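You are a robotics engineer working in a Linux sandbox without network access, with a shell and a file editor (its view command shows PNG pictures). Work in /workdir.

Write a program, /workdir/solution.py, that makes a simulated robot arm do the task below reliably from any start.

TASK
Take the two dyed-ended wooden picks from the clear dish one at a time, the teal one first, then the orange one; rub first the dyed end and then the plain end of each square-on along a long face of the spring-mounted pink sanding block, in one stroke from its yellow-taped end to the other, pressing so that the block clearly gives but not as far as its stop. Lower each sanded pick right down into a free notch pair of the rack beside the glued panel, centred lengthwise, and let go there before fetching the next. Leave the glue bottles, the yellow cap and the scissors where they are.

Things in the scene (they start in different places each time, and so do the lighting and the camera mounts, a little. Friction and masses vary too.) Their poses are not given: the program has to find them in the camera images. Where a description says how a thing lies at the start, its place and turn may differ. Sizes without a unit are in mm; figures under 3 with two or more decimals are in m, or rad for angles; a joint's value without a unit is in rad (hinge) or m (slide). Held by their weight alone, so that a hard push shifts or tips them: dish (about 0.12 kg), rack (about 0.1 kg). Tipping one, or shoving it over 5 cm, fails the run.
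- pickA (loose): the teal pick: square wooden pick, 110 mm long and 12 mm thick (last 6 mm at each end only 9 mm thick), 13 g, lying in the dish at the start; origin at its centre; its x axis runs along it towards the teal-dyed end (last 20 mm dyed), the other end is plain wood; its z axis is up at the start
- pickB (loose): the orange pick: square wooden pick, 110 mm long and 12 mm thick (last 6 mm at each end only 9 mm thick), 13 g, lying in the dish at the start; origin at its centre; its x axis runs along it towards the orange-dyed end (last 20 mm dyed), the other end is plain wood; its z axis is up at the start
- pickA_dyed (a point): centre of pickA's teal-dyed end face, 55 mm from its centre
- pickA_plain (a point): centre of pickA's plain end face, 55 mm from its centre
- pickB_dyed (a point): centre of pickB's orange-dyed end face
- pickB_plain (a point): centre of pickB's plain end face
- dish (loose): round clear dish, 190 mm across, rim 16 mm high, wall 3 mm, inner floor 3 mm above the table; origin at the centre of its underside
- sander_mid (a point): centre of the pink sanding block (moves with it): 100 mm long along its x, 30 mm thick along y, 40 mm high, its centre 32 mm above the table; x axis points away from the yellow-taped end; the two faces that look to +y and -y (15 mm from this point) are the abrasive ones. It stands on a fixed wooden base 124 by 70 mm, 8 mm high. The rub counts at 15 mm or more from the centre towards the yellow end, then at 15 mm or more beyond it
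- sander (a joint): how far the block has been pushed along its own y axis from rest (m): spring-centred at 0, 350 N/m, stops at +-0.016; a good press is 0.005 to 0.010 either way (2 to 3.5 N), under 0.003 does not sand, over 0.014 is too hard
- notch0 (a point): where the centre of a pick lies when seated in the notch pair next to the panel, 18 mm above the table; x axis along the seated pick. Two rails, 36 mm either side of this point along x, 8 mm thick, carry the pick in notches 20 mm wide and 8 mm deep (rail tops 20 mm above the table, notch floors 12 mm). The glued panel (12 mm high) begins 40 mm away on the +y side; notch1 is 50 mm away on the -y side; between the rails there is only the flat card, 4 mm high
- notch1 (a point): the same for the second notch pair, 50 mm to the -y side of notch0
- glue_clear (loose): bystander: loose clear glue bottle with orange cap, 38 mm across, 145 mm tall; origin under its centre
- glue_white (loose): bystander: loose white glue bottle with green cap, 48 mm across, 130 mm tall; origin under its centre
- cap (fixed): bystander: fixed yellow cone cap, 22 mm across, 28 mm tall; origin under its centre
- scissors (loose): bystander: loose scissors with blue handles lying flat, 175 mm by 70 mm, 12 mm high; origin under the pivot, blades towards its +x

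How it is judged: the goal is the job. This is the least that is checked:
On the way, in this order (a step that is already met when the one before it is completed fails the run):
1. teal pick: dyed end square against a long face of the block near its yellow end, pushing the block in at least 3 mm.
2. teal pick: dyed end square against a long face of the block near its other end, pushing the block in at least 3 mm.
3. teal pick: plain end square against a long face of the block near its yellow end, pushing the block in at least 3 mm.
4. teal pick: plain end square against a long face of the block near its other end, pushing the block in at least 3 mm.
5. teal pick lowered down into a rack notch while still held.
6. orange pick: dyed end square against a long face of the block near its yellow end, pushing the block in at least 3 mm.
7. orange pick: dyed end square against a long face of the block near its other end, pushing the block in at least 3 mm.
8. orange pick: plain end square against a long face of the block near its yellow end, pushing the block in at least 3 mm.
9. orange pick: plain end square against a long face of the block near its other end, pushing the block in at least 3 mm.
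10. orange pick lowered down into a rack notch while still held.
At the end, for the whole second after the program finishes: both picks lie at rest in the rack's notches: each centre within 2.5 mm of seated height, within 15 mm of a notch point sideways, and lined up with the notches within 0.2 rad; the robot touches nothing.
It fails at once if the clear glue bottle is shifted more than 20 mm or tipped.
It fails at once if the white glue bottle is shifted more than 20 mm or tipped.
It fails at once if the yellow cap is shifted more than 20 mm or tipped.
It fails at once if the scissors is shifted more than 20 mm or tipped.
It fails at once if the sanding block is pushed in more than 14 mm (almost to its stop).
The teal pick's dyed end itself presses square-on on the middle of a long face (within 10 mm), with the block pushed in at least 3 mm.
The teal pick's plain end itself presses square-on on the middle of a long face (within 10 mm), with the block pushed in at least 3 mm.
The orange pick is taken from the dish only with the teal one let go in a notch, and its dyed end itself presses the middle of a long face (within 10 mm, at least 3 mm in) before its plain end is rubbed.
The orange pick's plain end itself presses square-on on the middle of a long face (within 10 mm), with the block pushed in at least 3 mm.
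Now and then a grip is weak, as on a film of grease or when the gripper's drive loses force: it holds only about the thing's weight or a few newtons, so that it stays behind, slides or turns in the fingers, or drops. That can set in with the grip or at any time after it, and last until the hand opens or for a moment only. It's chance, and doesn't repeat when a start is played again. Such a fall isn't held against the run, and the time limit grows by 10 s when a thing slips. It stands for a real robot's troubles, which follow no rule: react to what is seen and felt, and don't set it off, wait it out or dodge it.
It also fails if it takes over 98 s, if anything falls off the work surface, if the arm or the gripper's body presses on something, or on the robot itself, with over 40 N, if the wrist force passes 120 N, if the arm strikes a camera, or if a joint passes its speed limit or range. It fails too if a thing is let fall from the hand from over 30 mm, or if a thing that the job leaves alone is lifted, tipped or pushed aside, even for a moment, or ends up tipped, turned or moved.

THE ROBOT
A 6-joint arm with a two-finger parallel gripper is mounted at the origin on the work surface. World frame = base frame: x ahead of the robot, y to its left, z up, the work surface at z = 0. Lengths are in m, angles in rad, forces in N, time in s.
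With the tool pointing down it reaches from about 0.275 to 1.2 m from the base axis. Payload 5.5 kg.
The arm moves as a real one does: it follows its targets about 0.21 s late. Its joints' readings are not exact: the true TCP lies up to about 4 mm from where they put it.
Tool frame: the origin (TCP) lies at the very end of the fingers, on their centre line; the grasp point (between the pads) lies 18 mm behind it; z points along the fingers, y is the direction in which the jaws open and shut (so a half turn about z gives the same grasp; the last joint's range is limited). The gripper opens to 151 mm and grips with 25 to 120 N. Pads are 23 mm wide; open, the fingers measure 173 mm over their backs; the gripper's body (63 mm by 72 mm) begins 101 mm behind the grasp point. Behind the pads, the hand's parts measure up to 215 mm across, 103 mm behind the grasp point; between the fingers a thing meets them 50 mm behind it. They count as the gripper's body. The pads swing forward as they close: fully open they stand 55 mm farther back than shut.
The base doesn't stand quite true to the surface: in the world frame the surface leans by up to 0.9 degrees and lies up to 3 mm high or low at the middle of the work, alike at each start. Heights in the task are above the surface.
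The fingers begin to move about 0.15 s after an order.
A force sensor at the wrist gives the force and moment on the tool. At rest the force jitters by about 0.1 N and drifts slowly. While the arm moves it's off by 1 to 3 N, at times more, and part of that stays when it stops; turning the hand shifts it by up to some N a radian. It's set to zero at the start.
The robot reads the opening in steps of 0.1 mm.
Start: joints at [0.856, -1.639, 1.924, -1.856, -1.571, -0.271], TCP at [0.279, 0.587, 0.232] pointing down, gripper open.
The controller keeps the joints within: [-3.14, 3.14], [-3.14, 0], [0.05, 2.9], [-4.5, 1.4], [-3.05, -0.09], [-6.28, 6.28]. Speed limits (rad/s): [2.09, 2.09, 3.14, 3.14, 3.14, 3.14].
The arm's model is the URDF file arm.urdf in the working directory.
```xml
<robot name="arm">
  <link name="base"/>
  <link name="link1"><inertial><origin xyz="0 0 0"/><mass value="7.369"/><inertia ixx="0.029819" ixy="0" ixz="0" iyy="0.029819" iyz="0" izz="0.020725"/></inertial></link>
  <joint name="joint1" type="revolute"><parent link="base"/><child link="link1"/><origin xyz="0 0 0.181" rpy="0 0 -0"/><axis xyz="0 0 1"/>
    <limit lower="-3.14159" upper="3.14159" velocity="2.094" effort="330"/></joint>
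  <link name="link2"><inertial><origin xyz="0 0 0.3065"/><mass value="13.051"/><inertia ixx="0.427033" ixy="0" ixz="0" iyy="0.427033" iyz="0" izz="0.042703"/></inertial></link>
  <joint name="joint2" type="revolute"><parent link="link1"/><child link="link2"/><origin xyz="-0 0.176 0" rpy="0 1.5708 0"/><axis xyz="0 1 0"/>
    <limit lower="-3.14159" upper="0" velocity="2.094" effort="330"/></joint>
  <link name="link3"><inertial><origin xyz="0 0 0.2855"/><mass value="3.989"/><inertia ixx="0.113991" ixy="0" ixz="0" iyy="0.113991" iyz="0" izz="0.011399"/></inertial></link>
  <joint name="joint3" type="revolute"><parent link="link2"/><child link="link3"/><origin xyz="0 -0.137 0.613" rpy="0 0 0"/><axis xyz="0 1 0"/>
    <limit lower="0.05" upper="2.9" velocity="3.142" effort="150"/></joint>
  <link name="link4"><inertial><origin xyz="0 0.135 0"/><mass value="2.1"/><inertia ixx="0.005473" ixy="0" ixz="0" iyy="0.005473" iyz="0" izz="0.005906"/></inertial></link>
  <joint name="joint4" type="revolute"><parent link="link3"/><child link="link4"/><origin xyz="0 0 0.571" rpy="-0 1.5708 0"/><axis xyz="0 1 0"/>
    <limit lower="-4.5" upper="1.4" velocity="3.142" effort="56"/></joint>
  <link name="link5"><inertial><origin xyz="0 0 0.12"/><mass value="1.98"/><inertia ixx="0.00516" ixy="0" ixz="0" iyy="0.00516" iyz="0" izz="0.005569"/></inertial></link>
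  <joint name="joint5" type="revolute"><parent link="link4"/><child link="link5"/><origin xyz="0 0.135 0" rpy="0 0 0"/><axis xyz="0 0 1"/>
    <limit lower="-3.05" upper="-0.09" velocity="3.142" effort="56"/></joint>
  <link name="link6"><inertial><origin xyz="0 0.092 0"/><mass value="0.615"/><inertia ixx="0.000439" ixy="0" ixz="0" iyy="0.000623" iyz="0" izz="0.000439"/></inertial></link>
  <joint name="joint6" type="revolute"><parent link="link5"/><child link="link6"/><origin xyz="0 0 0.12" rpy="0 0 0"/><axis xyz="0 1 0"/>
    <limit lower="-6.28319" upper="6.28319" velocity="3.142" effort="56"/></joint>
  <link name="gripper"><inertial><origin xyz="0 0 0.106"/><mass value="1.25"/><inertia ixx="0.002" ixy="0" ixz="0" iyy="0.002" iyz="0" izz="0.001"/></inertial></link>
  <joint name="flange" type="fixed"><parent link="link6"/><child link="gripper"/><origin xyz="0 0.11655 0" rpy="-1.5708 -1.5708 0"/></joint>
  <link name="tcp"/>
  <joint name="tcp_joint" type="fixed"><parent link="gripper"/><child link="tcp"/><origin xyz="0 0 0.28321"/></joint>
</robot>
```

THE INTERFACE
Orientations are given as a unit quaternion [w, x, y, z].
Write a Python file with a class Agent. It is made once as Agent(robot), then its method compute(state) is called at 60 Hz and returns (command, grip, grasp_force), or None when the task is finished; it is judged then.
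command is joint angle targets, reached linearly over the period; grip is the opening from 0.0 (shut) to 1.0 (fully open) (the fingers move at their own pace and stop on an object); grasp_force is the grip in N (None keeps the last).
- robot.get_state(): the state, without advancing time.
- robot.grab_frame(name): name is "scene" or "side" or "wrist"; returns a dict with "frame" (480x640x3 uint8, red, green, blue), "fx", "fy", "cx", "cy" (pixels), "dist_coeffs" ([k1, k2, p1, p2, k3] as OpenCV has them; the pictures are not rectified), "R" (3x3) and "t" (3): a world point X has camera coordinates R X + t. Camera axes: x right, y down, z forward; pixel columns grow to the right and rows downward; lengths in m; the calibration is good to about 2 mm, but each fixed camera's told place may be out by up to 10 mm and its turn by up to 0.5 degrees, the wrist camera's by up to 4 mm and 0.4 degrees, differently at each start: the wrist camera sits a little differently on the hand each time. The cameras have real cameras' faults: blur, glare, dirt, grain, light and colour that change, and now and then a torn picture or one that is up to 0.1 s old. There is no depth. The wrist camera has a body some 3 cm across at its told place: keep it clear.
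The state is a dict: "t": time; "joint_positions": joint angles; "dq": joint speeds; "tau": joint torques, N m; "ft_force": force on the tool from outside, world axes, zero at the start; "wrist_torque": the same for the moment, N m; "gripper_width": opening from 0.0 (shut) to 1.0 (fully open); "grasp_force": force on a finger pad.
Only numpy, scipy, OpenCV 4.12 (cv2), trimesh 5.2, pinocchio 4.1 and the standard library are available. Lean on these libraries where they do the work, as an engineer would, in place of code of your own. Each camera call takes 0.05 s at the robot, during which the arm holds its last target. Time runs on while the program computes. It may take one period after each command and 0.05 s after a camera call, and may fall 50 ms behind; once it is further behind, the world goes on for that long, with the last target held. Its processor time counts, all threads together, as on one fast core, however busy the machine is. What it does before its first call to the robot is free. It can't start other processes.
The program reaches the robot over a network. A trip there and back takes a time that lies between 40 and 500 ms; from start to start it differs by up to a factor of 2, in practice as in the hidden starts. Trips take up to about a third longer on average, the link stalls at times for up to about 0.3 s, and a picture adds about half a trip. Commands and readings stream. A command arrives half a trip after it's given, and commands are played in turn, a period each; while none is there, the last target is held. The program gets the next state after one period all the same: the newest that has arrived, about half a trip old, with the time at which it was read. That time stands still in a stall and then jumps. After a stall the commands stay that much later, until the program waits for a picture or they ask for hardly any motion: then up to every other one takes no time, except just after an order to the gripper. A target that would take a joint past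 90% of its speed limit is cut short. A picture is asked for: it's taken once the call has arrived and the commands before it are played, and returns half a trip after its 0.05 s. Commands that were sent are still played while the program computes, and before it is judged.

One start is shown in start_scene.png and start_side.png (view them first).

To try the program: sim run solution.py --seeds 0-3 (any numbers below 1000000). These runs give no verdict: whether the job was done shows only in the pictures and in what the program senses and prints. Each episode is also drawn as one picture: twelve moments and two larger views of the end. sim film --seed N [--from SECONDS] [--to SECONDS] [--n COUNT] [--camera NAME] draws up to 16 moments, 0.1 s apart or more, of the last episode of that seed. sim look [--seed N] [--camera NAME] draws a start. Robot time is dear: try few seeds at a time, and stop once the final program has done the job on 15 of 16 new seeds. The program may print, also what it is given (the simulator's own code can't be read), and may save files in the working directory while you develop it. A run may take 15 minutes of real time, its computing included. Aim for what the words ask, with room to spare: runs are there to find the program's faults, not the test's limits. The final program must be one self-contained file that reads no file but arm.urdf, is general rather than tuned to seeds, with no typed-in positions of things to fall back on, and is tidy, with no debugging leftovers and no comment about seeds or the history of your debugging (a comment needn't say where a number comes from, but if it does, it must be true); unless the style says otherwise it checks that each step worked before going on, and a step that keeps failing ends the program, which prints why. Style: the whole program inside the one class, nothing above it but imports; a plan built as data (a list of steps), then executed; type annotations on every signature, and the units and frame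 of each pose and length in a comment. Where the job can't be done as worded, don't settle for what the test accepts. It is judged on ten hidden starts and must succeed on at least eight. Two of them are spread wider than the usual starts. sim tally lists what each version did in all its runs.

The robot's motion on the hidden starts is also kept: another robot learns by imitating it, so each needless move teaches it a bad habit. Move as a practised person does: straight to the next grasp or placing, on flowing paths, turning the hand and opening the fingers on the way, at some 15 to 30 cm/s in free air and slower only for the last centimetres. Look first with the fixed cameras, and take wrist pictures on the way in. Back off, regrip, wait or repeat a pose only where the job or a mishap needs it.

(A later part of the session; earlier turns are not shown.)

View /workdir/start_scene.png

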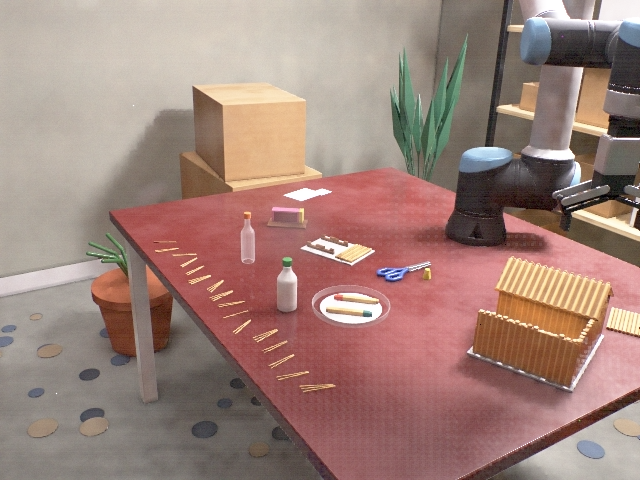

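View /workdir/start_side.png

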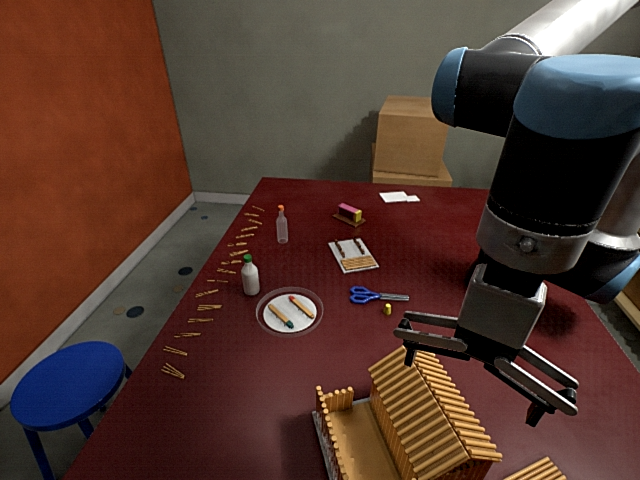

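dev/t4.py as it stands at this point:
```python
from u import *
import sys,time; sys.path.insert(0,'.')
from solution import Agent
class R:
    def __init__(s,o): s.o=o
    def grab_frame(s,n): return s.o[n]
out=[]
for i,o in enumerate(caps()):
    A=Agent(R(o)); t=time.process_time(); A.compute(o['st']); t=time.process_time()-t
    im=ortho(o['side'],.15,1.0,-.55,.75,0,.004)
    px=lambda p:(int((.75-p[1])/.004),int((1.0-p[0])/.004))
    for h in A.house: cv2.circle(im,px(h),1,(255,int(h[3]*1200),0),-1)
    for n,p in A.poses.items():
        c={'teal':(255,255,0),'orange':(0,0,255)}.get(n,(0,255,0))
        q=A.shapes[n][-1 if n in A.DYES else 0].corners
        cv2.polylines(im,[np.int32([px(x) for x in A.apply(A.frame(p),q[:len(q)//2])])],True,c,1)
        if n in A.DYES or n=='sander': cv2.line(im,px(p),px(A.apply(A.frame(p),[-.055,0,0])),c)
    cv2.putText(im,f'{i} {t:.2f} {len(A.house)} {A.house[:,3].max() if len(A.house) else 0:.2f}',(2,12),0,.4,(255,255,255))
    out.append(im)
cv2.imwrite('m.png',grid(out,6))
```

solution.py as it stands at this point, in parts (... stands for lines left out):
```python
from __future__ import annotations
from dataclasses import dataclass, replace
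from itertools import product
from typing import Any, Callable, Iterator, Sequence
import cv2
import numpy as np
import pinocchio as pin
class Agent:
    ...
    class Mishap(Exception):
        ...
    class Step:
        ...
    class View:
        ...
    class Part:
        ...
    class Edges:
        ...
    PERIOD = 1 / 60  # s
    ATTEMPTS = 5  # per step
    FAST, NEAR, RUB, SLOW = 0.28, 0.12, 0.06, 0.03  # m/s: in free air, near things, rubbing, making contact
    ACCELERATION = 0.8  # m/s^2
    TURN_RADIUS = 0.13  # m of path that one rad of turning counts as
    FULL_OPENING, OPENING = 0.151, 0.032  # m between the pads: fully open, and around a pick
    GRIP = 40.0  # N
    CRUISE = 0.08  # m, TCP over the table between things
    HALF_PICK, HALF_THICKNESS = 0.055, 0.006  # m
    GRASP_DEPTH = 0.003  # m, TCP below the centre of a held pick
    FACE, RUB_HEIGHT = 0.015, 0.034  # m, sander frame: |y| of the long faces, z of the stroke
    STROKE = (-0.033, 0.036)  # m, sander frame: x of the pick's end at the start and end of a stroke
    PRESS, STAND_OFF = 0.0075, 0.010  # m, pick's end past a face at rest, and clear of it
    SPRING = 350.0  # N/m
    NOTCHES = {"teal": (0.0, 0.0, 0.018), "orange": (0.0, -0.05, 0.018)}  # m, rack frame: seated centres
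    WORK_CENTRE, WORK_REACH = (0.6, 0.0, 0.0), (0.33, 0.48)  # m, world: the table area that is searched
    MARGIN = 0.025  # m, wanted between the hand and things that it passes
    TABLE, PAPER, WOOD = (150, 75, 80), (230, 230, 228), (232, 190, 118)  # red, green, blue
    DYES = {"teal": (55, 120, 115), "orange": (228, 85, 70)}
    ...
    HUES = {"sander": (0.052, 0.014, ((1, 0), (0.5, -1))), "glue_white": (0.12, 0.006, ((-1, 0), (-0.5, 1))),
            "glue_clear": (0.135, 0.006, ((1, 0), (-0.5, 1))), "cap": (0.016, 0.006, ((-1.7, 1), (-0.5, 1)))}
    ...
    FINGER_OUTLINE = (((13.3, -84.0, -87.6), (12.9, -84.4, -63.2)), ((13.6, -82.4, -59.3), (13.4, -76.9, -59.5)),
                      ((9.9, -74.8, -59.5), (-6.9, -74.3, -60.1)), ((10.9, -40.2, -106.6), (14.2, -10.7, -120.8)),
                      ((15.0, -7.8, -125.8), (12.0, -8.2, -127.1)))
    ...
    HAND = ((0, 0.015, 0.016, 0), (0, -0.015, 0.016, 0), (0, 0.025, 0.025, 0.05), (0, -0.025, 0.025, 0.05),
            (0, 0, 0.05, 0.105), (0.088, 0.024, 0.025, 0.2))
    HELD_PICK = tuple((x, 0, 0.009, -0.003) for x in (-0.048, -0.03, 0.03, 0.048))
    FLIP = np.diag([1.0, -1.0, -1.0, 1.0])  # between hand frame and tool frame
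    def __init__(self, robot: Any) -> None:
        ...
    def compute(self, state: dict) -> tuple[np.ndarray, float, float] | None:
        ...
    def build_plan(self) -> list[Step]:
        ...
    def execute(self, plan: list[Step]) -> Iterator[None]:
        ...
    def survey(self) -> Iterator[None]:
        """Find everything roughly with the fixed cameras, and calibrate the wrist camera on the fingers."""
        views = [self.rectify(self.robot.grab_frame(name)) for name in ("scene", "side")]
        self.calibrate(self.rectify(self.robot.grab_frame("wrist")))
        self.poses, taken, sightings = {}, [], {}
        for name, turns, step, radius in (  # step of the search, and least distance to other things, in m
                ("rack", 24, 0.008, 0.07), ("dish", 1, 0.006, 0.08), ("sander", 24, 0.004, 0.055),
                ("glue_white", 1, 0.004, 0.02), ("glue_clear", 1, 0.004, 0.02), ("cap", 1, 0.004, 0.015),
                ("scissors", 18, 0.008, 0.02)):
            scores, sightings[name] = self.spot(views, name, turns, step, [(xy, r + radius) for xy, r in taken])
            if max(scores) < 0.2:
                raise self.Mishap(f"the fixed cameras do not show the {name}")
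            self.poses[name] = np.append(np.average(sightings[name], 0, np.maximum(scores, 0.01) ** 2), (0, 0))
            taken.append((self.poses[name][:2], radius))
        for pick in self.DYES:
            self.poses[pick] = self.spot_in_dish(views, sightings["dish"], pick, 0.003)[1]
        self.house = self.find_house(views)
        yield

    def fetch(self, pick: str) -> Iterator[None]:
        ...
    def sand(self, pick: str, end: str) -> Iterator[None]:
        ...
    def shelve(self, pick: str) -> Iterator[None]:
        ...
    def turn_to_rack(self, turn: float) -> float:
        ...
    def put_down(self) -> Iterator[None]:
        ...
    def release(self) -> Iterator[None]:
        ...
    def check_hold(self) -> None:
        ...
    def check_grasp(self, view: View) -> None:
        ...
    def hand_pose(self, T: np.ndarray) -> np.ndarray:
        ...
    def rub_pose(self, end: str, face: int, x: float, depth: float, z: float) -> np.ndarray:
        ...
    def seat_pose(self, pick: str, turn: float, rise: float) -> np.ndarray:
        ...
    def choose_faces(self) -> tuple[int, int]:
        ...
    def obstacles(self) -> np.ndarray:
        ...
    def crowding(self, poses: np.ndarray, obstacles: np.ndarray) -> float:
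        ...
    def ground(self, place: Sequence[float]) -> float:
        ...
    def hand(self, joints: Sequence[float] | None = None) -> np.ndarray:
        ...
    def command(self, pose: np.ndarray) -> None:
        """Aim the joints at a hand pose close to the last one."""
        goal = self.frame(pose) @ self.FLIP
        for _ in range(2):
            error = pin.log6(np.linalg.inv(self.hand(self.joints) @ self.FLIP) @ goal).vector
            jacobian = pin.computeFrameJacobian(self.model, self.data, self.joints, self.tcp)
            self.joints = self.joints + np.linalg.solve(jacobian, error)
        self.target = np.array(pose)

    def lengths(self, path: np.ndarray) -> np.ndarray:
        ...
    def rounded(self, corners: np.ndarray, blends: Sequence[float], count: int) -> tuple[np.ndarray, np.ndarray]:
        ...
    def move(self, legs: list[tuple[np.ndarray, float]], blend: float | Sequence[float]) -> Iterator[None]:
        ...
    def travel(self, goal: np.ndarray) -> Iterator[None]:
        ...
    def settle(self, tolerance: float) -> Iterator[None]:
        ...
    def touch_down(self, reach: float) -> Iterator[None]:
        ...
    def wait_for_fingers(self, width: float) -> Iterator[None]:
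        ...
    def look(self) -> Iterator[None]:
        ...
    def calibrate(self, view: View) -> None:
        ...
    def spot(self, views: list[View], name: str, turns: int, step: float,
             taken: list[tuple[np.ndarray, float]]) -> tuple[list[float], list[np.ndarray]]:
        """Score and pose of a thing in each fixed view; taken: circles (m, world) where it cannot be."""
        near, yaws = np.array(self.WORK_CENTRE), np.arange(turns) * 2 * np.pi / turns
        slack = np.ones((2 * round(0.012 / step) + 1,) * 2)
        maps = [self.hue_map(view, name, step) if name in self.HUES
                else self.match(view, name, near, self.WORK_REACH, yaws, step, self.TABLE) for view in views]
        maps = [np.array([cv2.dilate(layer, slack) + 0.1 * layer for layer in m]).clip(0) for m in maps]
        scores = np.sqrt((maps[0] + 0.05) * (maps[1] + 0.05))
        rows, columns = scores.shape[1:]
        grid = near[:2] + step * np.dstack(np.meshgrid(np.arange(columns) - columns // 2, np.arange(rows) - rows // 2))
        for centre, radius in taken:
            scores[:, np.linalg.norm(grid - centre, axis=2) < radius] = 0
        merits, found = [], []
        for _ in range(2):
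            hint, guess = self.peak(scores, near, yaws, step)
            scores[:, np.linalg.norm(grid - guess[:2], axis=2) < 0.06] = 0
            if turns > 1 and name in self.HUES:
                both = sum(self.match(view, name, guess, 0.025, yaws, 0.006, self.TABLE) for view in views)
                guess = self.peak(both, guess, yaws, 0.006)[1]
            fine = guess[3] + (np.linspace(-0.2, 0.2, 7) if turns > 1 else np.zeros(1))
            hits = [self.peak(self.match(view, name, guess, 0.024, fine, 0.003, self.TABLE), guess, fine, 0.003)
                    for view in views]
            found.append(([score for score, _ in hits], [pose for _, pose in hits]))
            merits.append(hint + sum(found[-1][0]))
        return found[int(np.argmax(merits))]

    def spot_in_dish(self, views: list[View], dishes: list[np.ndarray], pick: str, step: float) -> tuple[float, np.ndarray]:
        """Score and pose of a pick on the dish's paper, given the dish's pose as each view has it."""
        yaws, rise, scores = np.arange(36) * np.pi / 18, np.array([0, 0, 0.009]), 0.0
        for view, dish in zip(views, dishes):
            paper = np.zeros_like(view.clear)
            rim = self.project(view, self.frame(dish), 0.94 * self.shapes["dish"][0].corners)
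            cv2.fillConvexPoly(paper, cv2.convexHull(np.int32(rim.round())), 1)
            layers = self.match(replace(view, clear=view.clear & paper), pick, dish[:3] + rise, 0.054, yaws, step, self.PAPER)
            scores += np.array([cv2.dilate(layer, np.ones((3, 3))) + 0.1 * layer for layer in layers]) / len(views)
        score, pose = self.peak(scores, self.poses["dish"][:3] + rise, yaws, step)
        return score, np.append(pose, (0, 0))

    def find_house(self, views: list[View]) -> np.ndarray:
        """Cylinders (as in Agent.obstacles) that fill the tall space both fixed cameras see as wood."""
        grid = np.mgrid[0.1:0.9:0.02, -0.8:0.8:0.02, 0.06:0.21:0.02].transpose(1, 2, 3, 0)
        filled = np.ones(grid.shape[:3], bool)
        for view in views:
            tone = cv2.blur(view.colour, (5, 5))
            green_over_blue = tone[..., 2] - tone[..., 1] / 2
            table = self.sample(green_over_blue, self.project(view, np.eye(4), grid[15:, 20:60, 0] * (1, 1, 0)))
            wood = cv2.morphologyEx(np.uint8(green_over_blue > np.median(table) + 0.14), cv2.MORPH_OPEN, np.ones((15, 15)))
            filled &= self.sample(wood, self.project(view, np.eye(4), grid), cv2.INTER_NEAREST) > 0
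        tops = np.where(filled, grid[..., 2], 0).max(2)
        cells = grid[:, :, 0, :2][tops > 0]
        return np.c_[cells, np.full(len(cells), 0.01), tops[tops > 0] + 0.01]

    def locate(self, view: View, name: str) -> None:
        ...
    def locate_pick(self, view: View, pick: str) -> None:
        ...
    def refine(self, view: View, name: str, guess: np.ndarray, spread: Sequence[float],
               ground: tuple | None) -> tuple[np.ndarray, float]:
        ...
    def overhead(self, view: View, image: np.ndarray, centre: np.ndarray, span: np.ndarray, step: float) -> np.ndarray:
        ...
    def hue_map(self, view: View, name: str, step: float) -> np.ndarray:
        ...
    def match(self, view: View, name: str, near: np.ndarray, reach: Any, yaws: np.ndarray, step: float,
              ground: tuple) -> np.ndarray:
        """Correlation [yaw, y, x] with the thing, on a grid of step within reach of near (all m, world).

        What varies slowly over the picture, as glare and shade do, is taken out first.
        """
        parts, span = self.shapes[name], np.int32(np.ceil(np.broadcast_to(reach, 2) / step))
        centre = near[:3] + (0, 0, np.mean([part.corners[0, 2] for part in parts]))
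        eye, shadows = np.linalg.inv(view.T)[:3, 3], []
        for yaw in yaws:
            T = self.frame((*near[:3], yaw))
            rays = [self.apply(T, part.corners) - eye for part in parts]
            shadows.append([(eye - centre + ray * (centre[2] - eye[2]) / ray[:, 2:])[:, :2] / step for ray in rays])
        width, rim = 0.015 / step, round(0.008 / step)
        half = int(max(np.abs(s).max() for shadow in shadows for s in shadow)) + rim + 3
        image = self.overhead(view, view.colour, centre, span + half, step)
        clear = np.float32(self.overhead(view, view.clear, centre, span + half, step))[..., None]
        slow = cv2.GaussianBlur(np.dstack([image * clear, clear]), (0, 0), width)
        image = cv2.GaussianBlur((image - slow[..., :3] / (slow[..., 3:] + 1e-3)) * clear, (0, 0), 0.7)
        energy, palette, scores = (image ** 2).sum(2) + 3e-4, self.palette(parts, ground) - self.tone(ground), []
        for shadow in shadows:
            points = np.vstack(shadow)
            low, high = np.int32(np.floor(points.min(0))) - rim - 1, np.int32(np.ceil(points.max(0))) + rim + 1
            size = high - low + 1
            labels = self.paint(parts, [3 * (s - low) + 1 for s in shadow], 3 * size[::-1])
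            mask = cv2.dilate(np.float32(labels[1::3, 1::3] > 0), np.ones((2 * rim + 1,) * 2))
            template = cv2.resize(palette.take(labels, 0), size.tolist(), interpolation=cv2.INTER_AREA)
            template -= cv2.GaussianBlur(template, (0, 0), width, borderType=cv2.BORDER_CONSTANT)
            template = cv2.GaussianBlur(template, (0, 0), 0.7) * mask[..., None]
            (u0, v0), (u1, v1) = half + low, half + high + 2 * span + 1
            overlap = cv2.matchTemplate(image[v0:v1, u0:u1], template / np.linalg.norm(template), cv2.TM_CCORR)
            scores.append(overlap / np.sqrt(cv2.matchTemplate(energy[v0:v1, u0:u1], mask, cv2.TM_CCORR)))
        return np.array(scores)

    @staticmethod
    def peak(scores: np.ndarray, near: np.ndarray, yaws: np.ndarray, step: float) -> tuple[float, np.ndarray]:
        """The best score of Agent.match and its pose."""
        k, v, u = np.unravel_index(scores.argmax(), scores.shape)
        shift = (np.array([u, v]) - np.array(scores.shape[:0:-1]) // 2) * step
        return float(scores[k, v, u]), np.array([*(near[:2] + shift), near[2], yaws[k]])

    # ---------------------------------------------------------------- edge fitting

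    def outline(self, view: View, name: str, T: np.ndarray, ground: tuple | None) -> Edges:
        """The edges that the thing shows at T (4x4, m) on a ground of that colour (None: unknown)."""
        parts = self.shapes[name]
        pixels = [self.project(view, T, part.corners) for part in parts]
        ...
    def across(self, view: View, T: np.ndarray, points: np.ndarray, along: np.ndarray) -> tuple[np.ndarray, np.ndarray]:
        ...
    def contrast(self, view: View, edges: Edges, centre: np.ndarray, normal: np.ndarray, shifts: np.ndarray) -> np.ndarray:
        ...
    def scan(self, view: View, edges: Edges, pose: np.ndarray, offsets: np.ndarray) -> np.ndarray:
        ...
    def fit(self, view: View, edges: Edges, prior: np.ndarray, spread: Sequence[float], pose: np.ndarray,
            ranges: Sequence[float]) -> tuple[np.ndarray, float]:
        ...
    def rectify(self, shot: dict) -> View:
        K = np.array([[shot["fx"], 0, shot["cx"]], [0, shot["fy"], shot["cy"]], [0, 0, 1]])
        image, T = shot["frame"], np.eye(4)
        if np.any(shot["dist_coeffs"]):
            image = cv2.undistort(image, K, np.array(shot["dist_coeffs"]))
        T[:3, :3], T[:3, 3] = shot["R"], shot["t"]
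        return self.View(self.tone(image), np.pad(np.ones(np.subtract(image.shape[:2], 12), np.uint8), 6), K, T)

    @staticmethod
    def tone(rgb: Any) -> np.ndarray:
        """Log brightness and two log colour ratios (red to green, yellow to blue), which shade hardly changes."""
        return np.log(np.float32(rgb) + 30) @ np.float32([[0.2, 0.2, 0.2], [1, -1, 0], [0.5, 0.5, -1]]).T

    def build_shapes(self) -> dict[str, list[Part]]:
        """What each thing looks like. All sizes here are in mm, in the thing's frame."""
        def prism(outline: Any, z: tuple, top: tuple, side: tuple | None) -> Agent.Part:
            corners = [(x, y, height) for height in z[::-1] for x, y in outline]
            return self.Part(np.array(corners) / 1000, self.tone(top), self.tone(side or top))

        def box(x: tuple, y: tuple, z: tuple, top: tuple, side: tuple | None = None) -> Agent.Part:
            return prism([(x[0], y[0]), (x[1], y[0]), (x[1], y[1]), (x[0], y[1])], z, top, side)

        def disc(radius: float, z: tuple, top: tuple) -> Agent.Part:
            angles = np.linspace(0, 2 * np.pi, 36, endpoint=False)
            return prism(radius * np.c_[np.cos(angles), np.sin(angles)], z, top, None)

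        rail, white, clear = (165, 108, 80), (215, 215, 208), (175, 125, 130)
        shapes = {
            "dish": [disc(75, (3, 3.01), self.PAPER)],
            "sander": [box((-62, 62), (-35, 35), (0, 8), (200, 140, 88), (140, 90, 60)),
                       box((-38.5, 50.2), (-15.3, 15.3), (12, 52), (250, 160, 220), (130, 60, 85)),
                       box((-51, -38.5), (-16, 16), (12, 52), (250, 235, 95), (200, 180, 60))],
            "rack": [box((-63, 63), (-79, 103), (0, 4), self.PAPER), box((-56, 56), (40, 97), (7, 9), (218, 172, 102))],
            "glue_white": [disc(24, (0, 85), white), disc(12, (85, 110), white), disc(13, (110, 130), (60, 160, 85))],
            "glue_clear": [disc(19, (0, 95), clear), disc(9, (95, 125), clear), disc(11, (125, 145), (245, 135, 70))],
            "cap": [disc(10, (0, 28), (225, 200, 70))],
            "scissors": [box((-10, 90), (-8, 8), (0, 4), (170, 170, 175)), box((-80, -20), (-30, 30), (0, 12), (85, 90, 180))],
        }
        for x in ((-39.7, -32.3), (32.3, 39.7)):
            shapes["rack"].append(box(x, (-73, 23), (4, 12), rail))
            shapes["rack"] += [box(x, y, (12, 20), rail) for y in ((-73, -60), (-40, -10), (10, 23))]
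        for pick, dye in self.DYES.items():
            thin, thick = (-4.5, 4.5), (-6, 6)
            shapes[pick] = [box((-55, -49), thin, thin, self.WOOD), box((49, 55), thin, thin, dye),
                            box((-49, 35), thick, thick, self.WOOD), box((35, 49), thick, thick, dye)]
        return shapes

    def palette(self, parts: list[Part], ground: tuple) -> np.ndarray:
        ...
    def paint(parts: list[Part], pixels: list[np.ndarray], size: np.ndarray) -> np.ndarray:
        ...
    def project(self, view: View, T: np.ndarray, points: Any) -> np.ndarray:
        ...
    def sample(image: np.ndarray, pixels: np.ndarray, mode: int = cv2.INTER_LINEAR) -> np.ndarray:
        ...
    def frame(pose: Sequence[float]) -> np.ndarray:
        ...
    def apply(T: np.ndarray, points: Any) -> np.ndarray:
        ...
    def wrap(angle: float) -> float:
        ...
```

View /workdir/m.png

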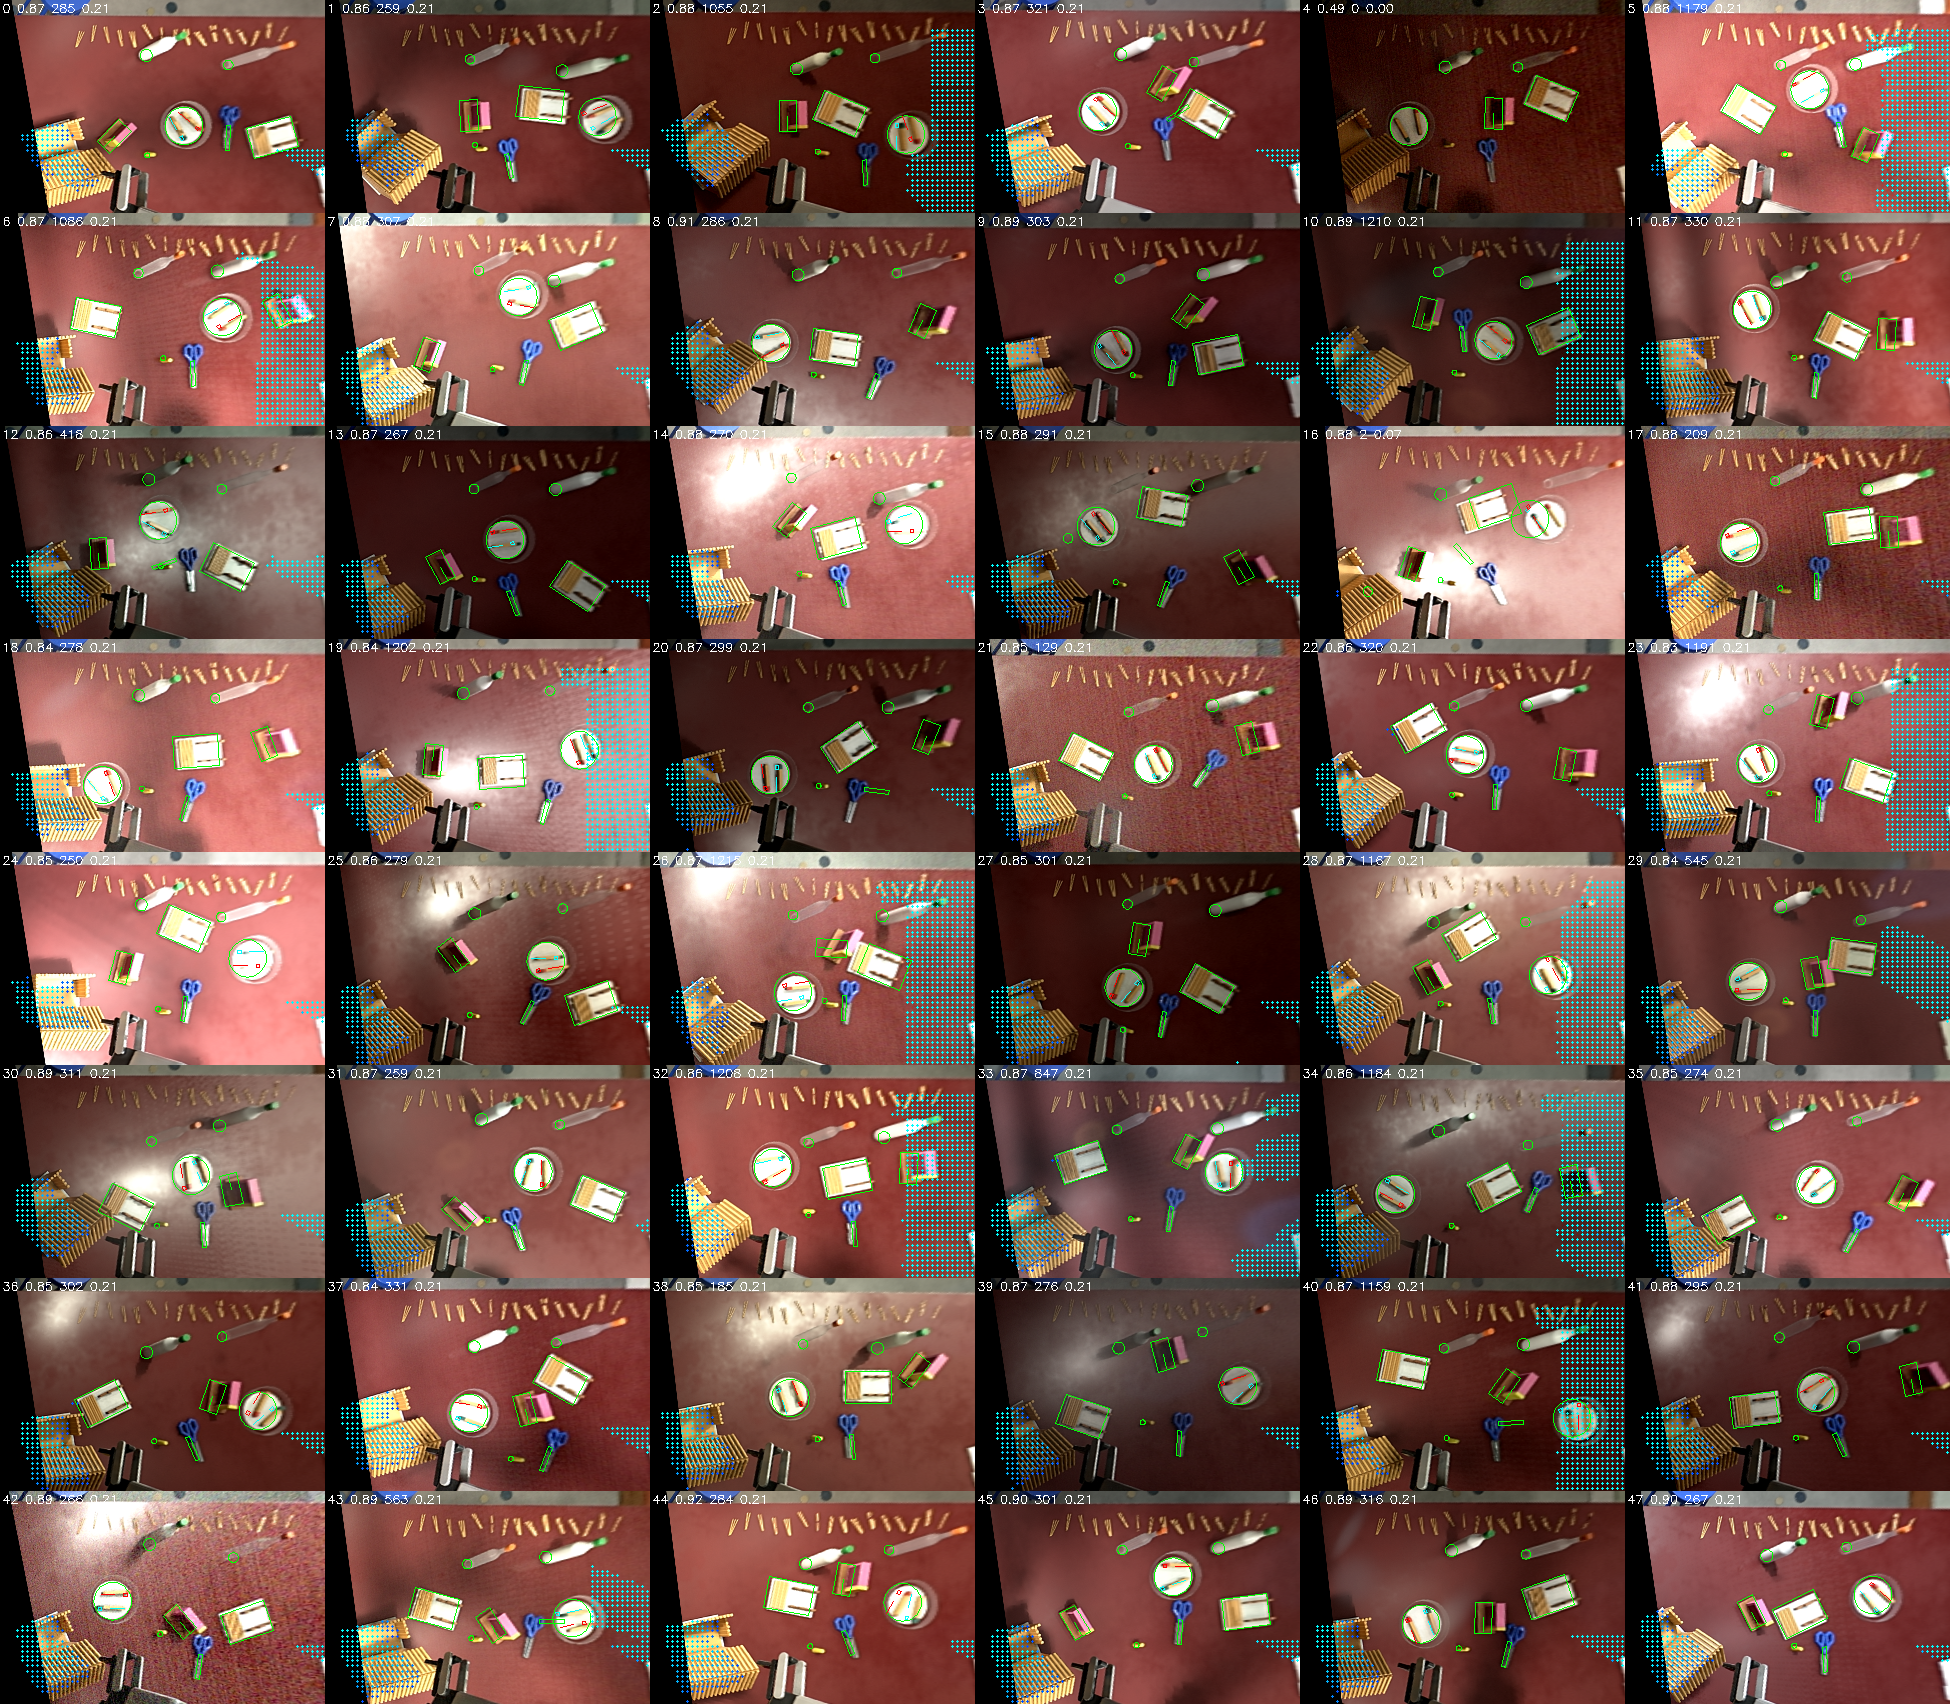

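```bash
cd /workdir; python - <<'E'
s=open('solution.py').read()
def R(a,b):
    global s
    assert s.count(a)==1,a
    s=s.replace(a,b)
R("0.06:0.21:0.02]","0.02:0.21:0.02]")
R("tops = np.where(filled, grid[..., 2], 0).max(2)\n        cells = grid[:, :, 0, :2][tops > 0]\n        return np.c_[cells, np.full(len(cells), 0.01), tops[tops > 0] + 0.01]",
  "tops = np.where(filled.cumprod(2), grid[..., 2], 0).max(2)\n        tall = tops > 0.07\n        return np.c_[grid[:, :, 0, :2][tall], np.full(tall.sum(), 0.015), tops[tall] + 0.01]")
R("        for _ in range(2):\n            hint","        for _ in range(2 if turns > 1 else 4):\n            hint")
R("axis=2) < 0.06] = 0","axis=2) < 0.04] = 0")
R("""                both = sum(self.match(view, name, guess, 0.025, yaws, 0.006, self.TABLE) for view in views)
""","""                both = sum(self.loosen(self.match(view, name, guess, 0.03, yaws, 0.005, self.TABLE), 2) for view in views)
""")
R("yaws, 0.006)[1]","yaws, 0.005)[1]")
R("        slack = np.ones((2 * round(0.012 / step) + 1,) * 2)\n","")
R("""        maps = [np.array([cv2.dilate(layer, slack) + 0.1 * layer for layer in m]).clip(0) for m in maps]
        scores = np.sqrt((maps[0] + 0.05) * (maps[1] + 0.05))""","""        scores = np.sqrt(np.prod([self.loosen(m, round(0.012 / step)).clip(0) + 0.05 for m in maps], 0))""")
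R("np.array([cv2.dilate(layer, np.ones((3, 3))) + 0.1 * layer for layer in layers]) / len(views)","self.loosen(layers, 1) / len(views)")
R("    @staticmethod\n    def peak",'''    @staticmethod
    def loosen(scores: np.ndarray, cells: int) -> np.ndarray:
        """Scores of Agent.match with their peaks widened, since the cameras disagree a little."""
        return np.array([0.9 * cv2.dilate(layer, np.ones((2 * cells + 1,) * 2)) + 0.1 * layer for layer in scores])

    @staticmethod
    def peak''')
R("(175, 125, 130)","(160, 95, 100)")
R("if max(scores) < 0.2:","if max(scores) < 0.15 and name in (\"rack\", \"dish\", \"sander\"):")
R("""            template = cv2.GaussianBlur(template, (0, 0), 0.7) * mask[..., None]
""","""            if name == "dish":  # the picks in its middle are not part of its shape
                mask -= cv2.erode(mask, cv2.getStructuringElement(cv2.MORPH_ELLIPSE, (6 * rim + 1,) * 2), borderValue=0)
            template = cv2.GaussianBlur(template, (0, 0), 0.7) * mask[..., None]
""")
open('solution.py','w').write(s)
E
OMP_NUM_THREADS=1 python dev/t4.py
```

View /workdir/m.png

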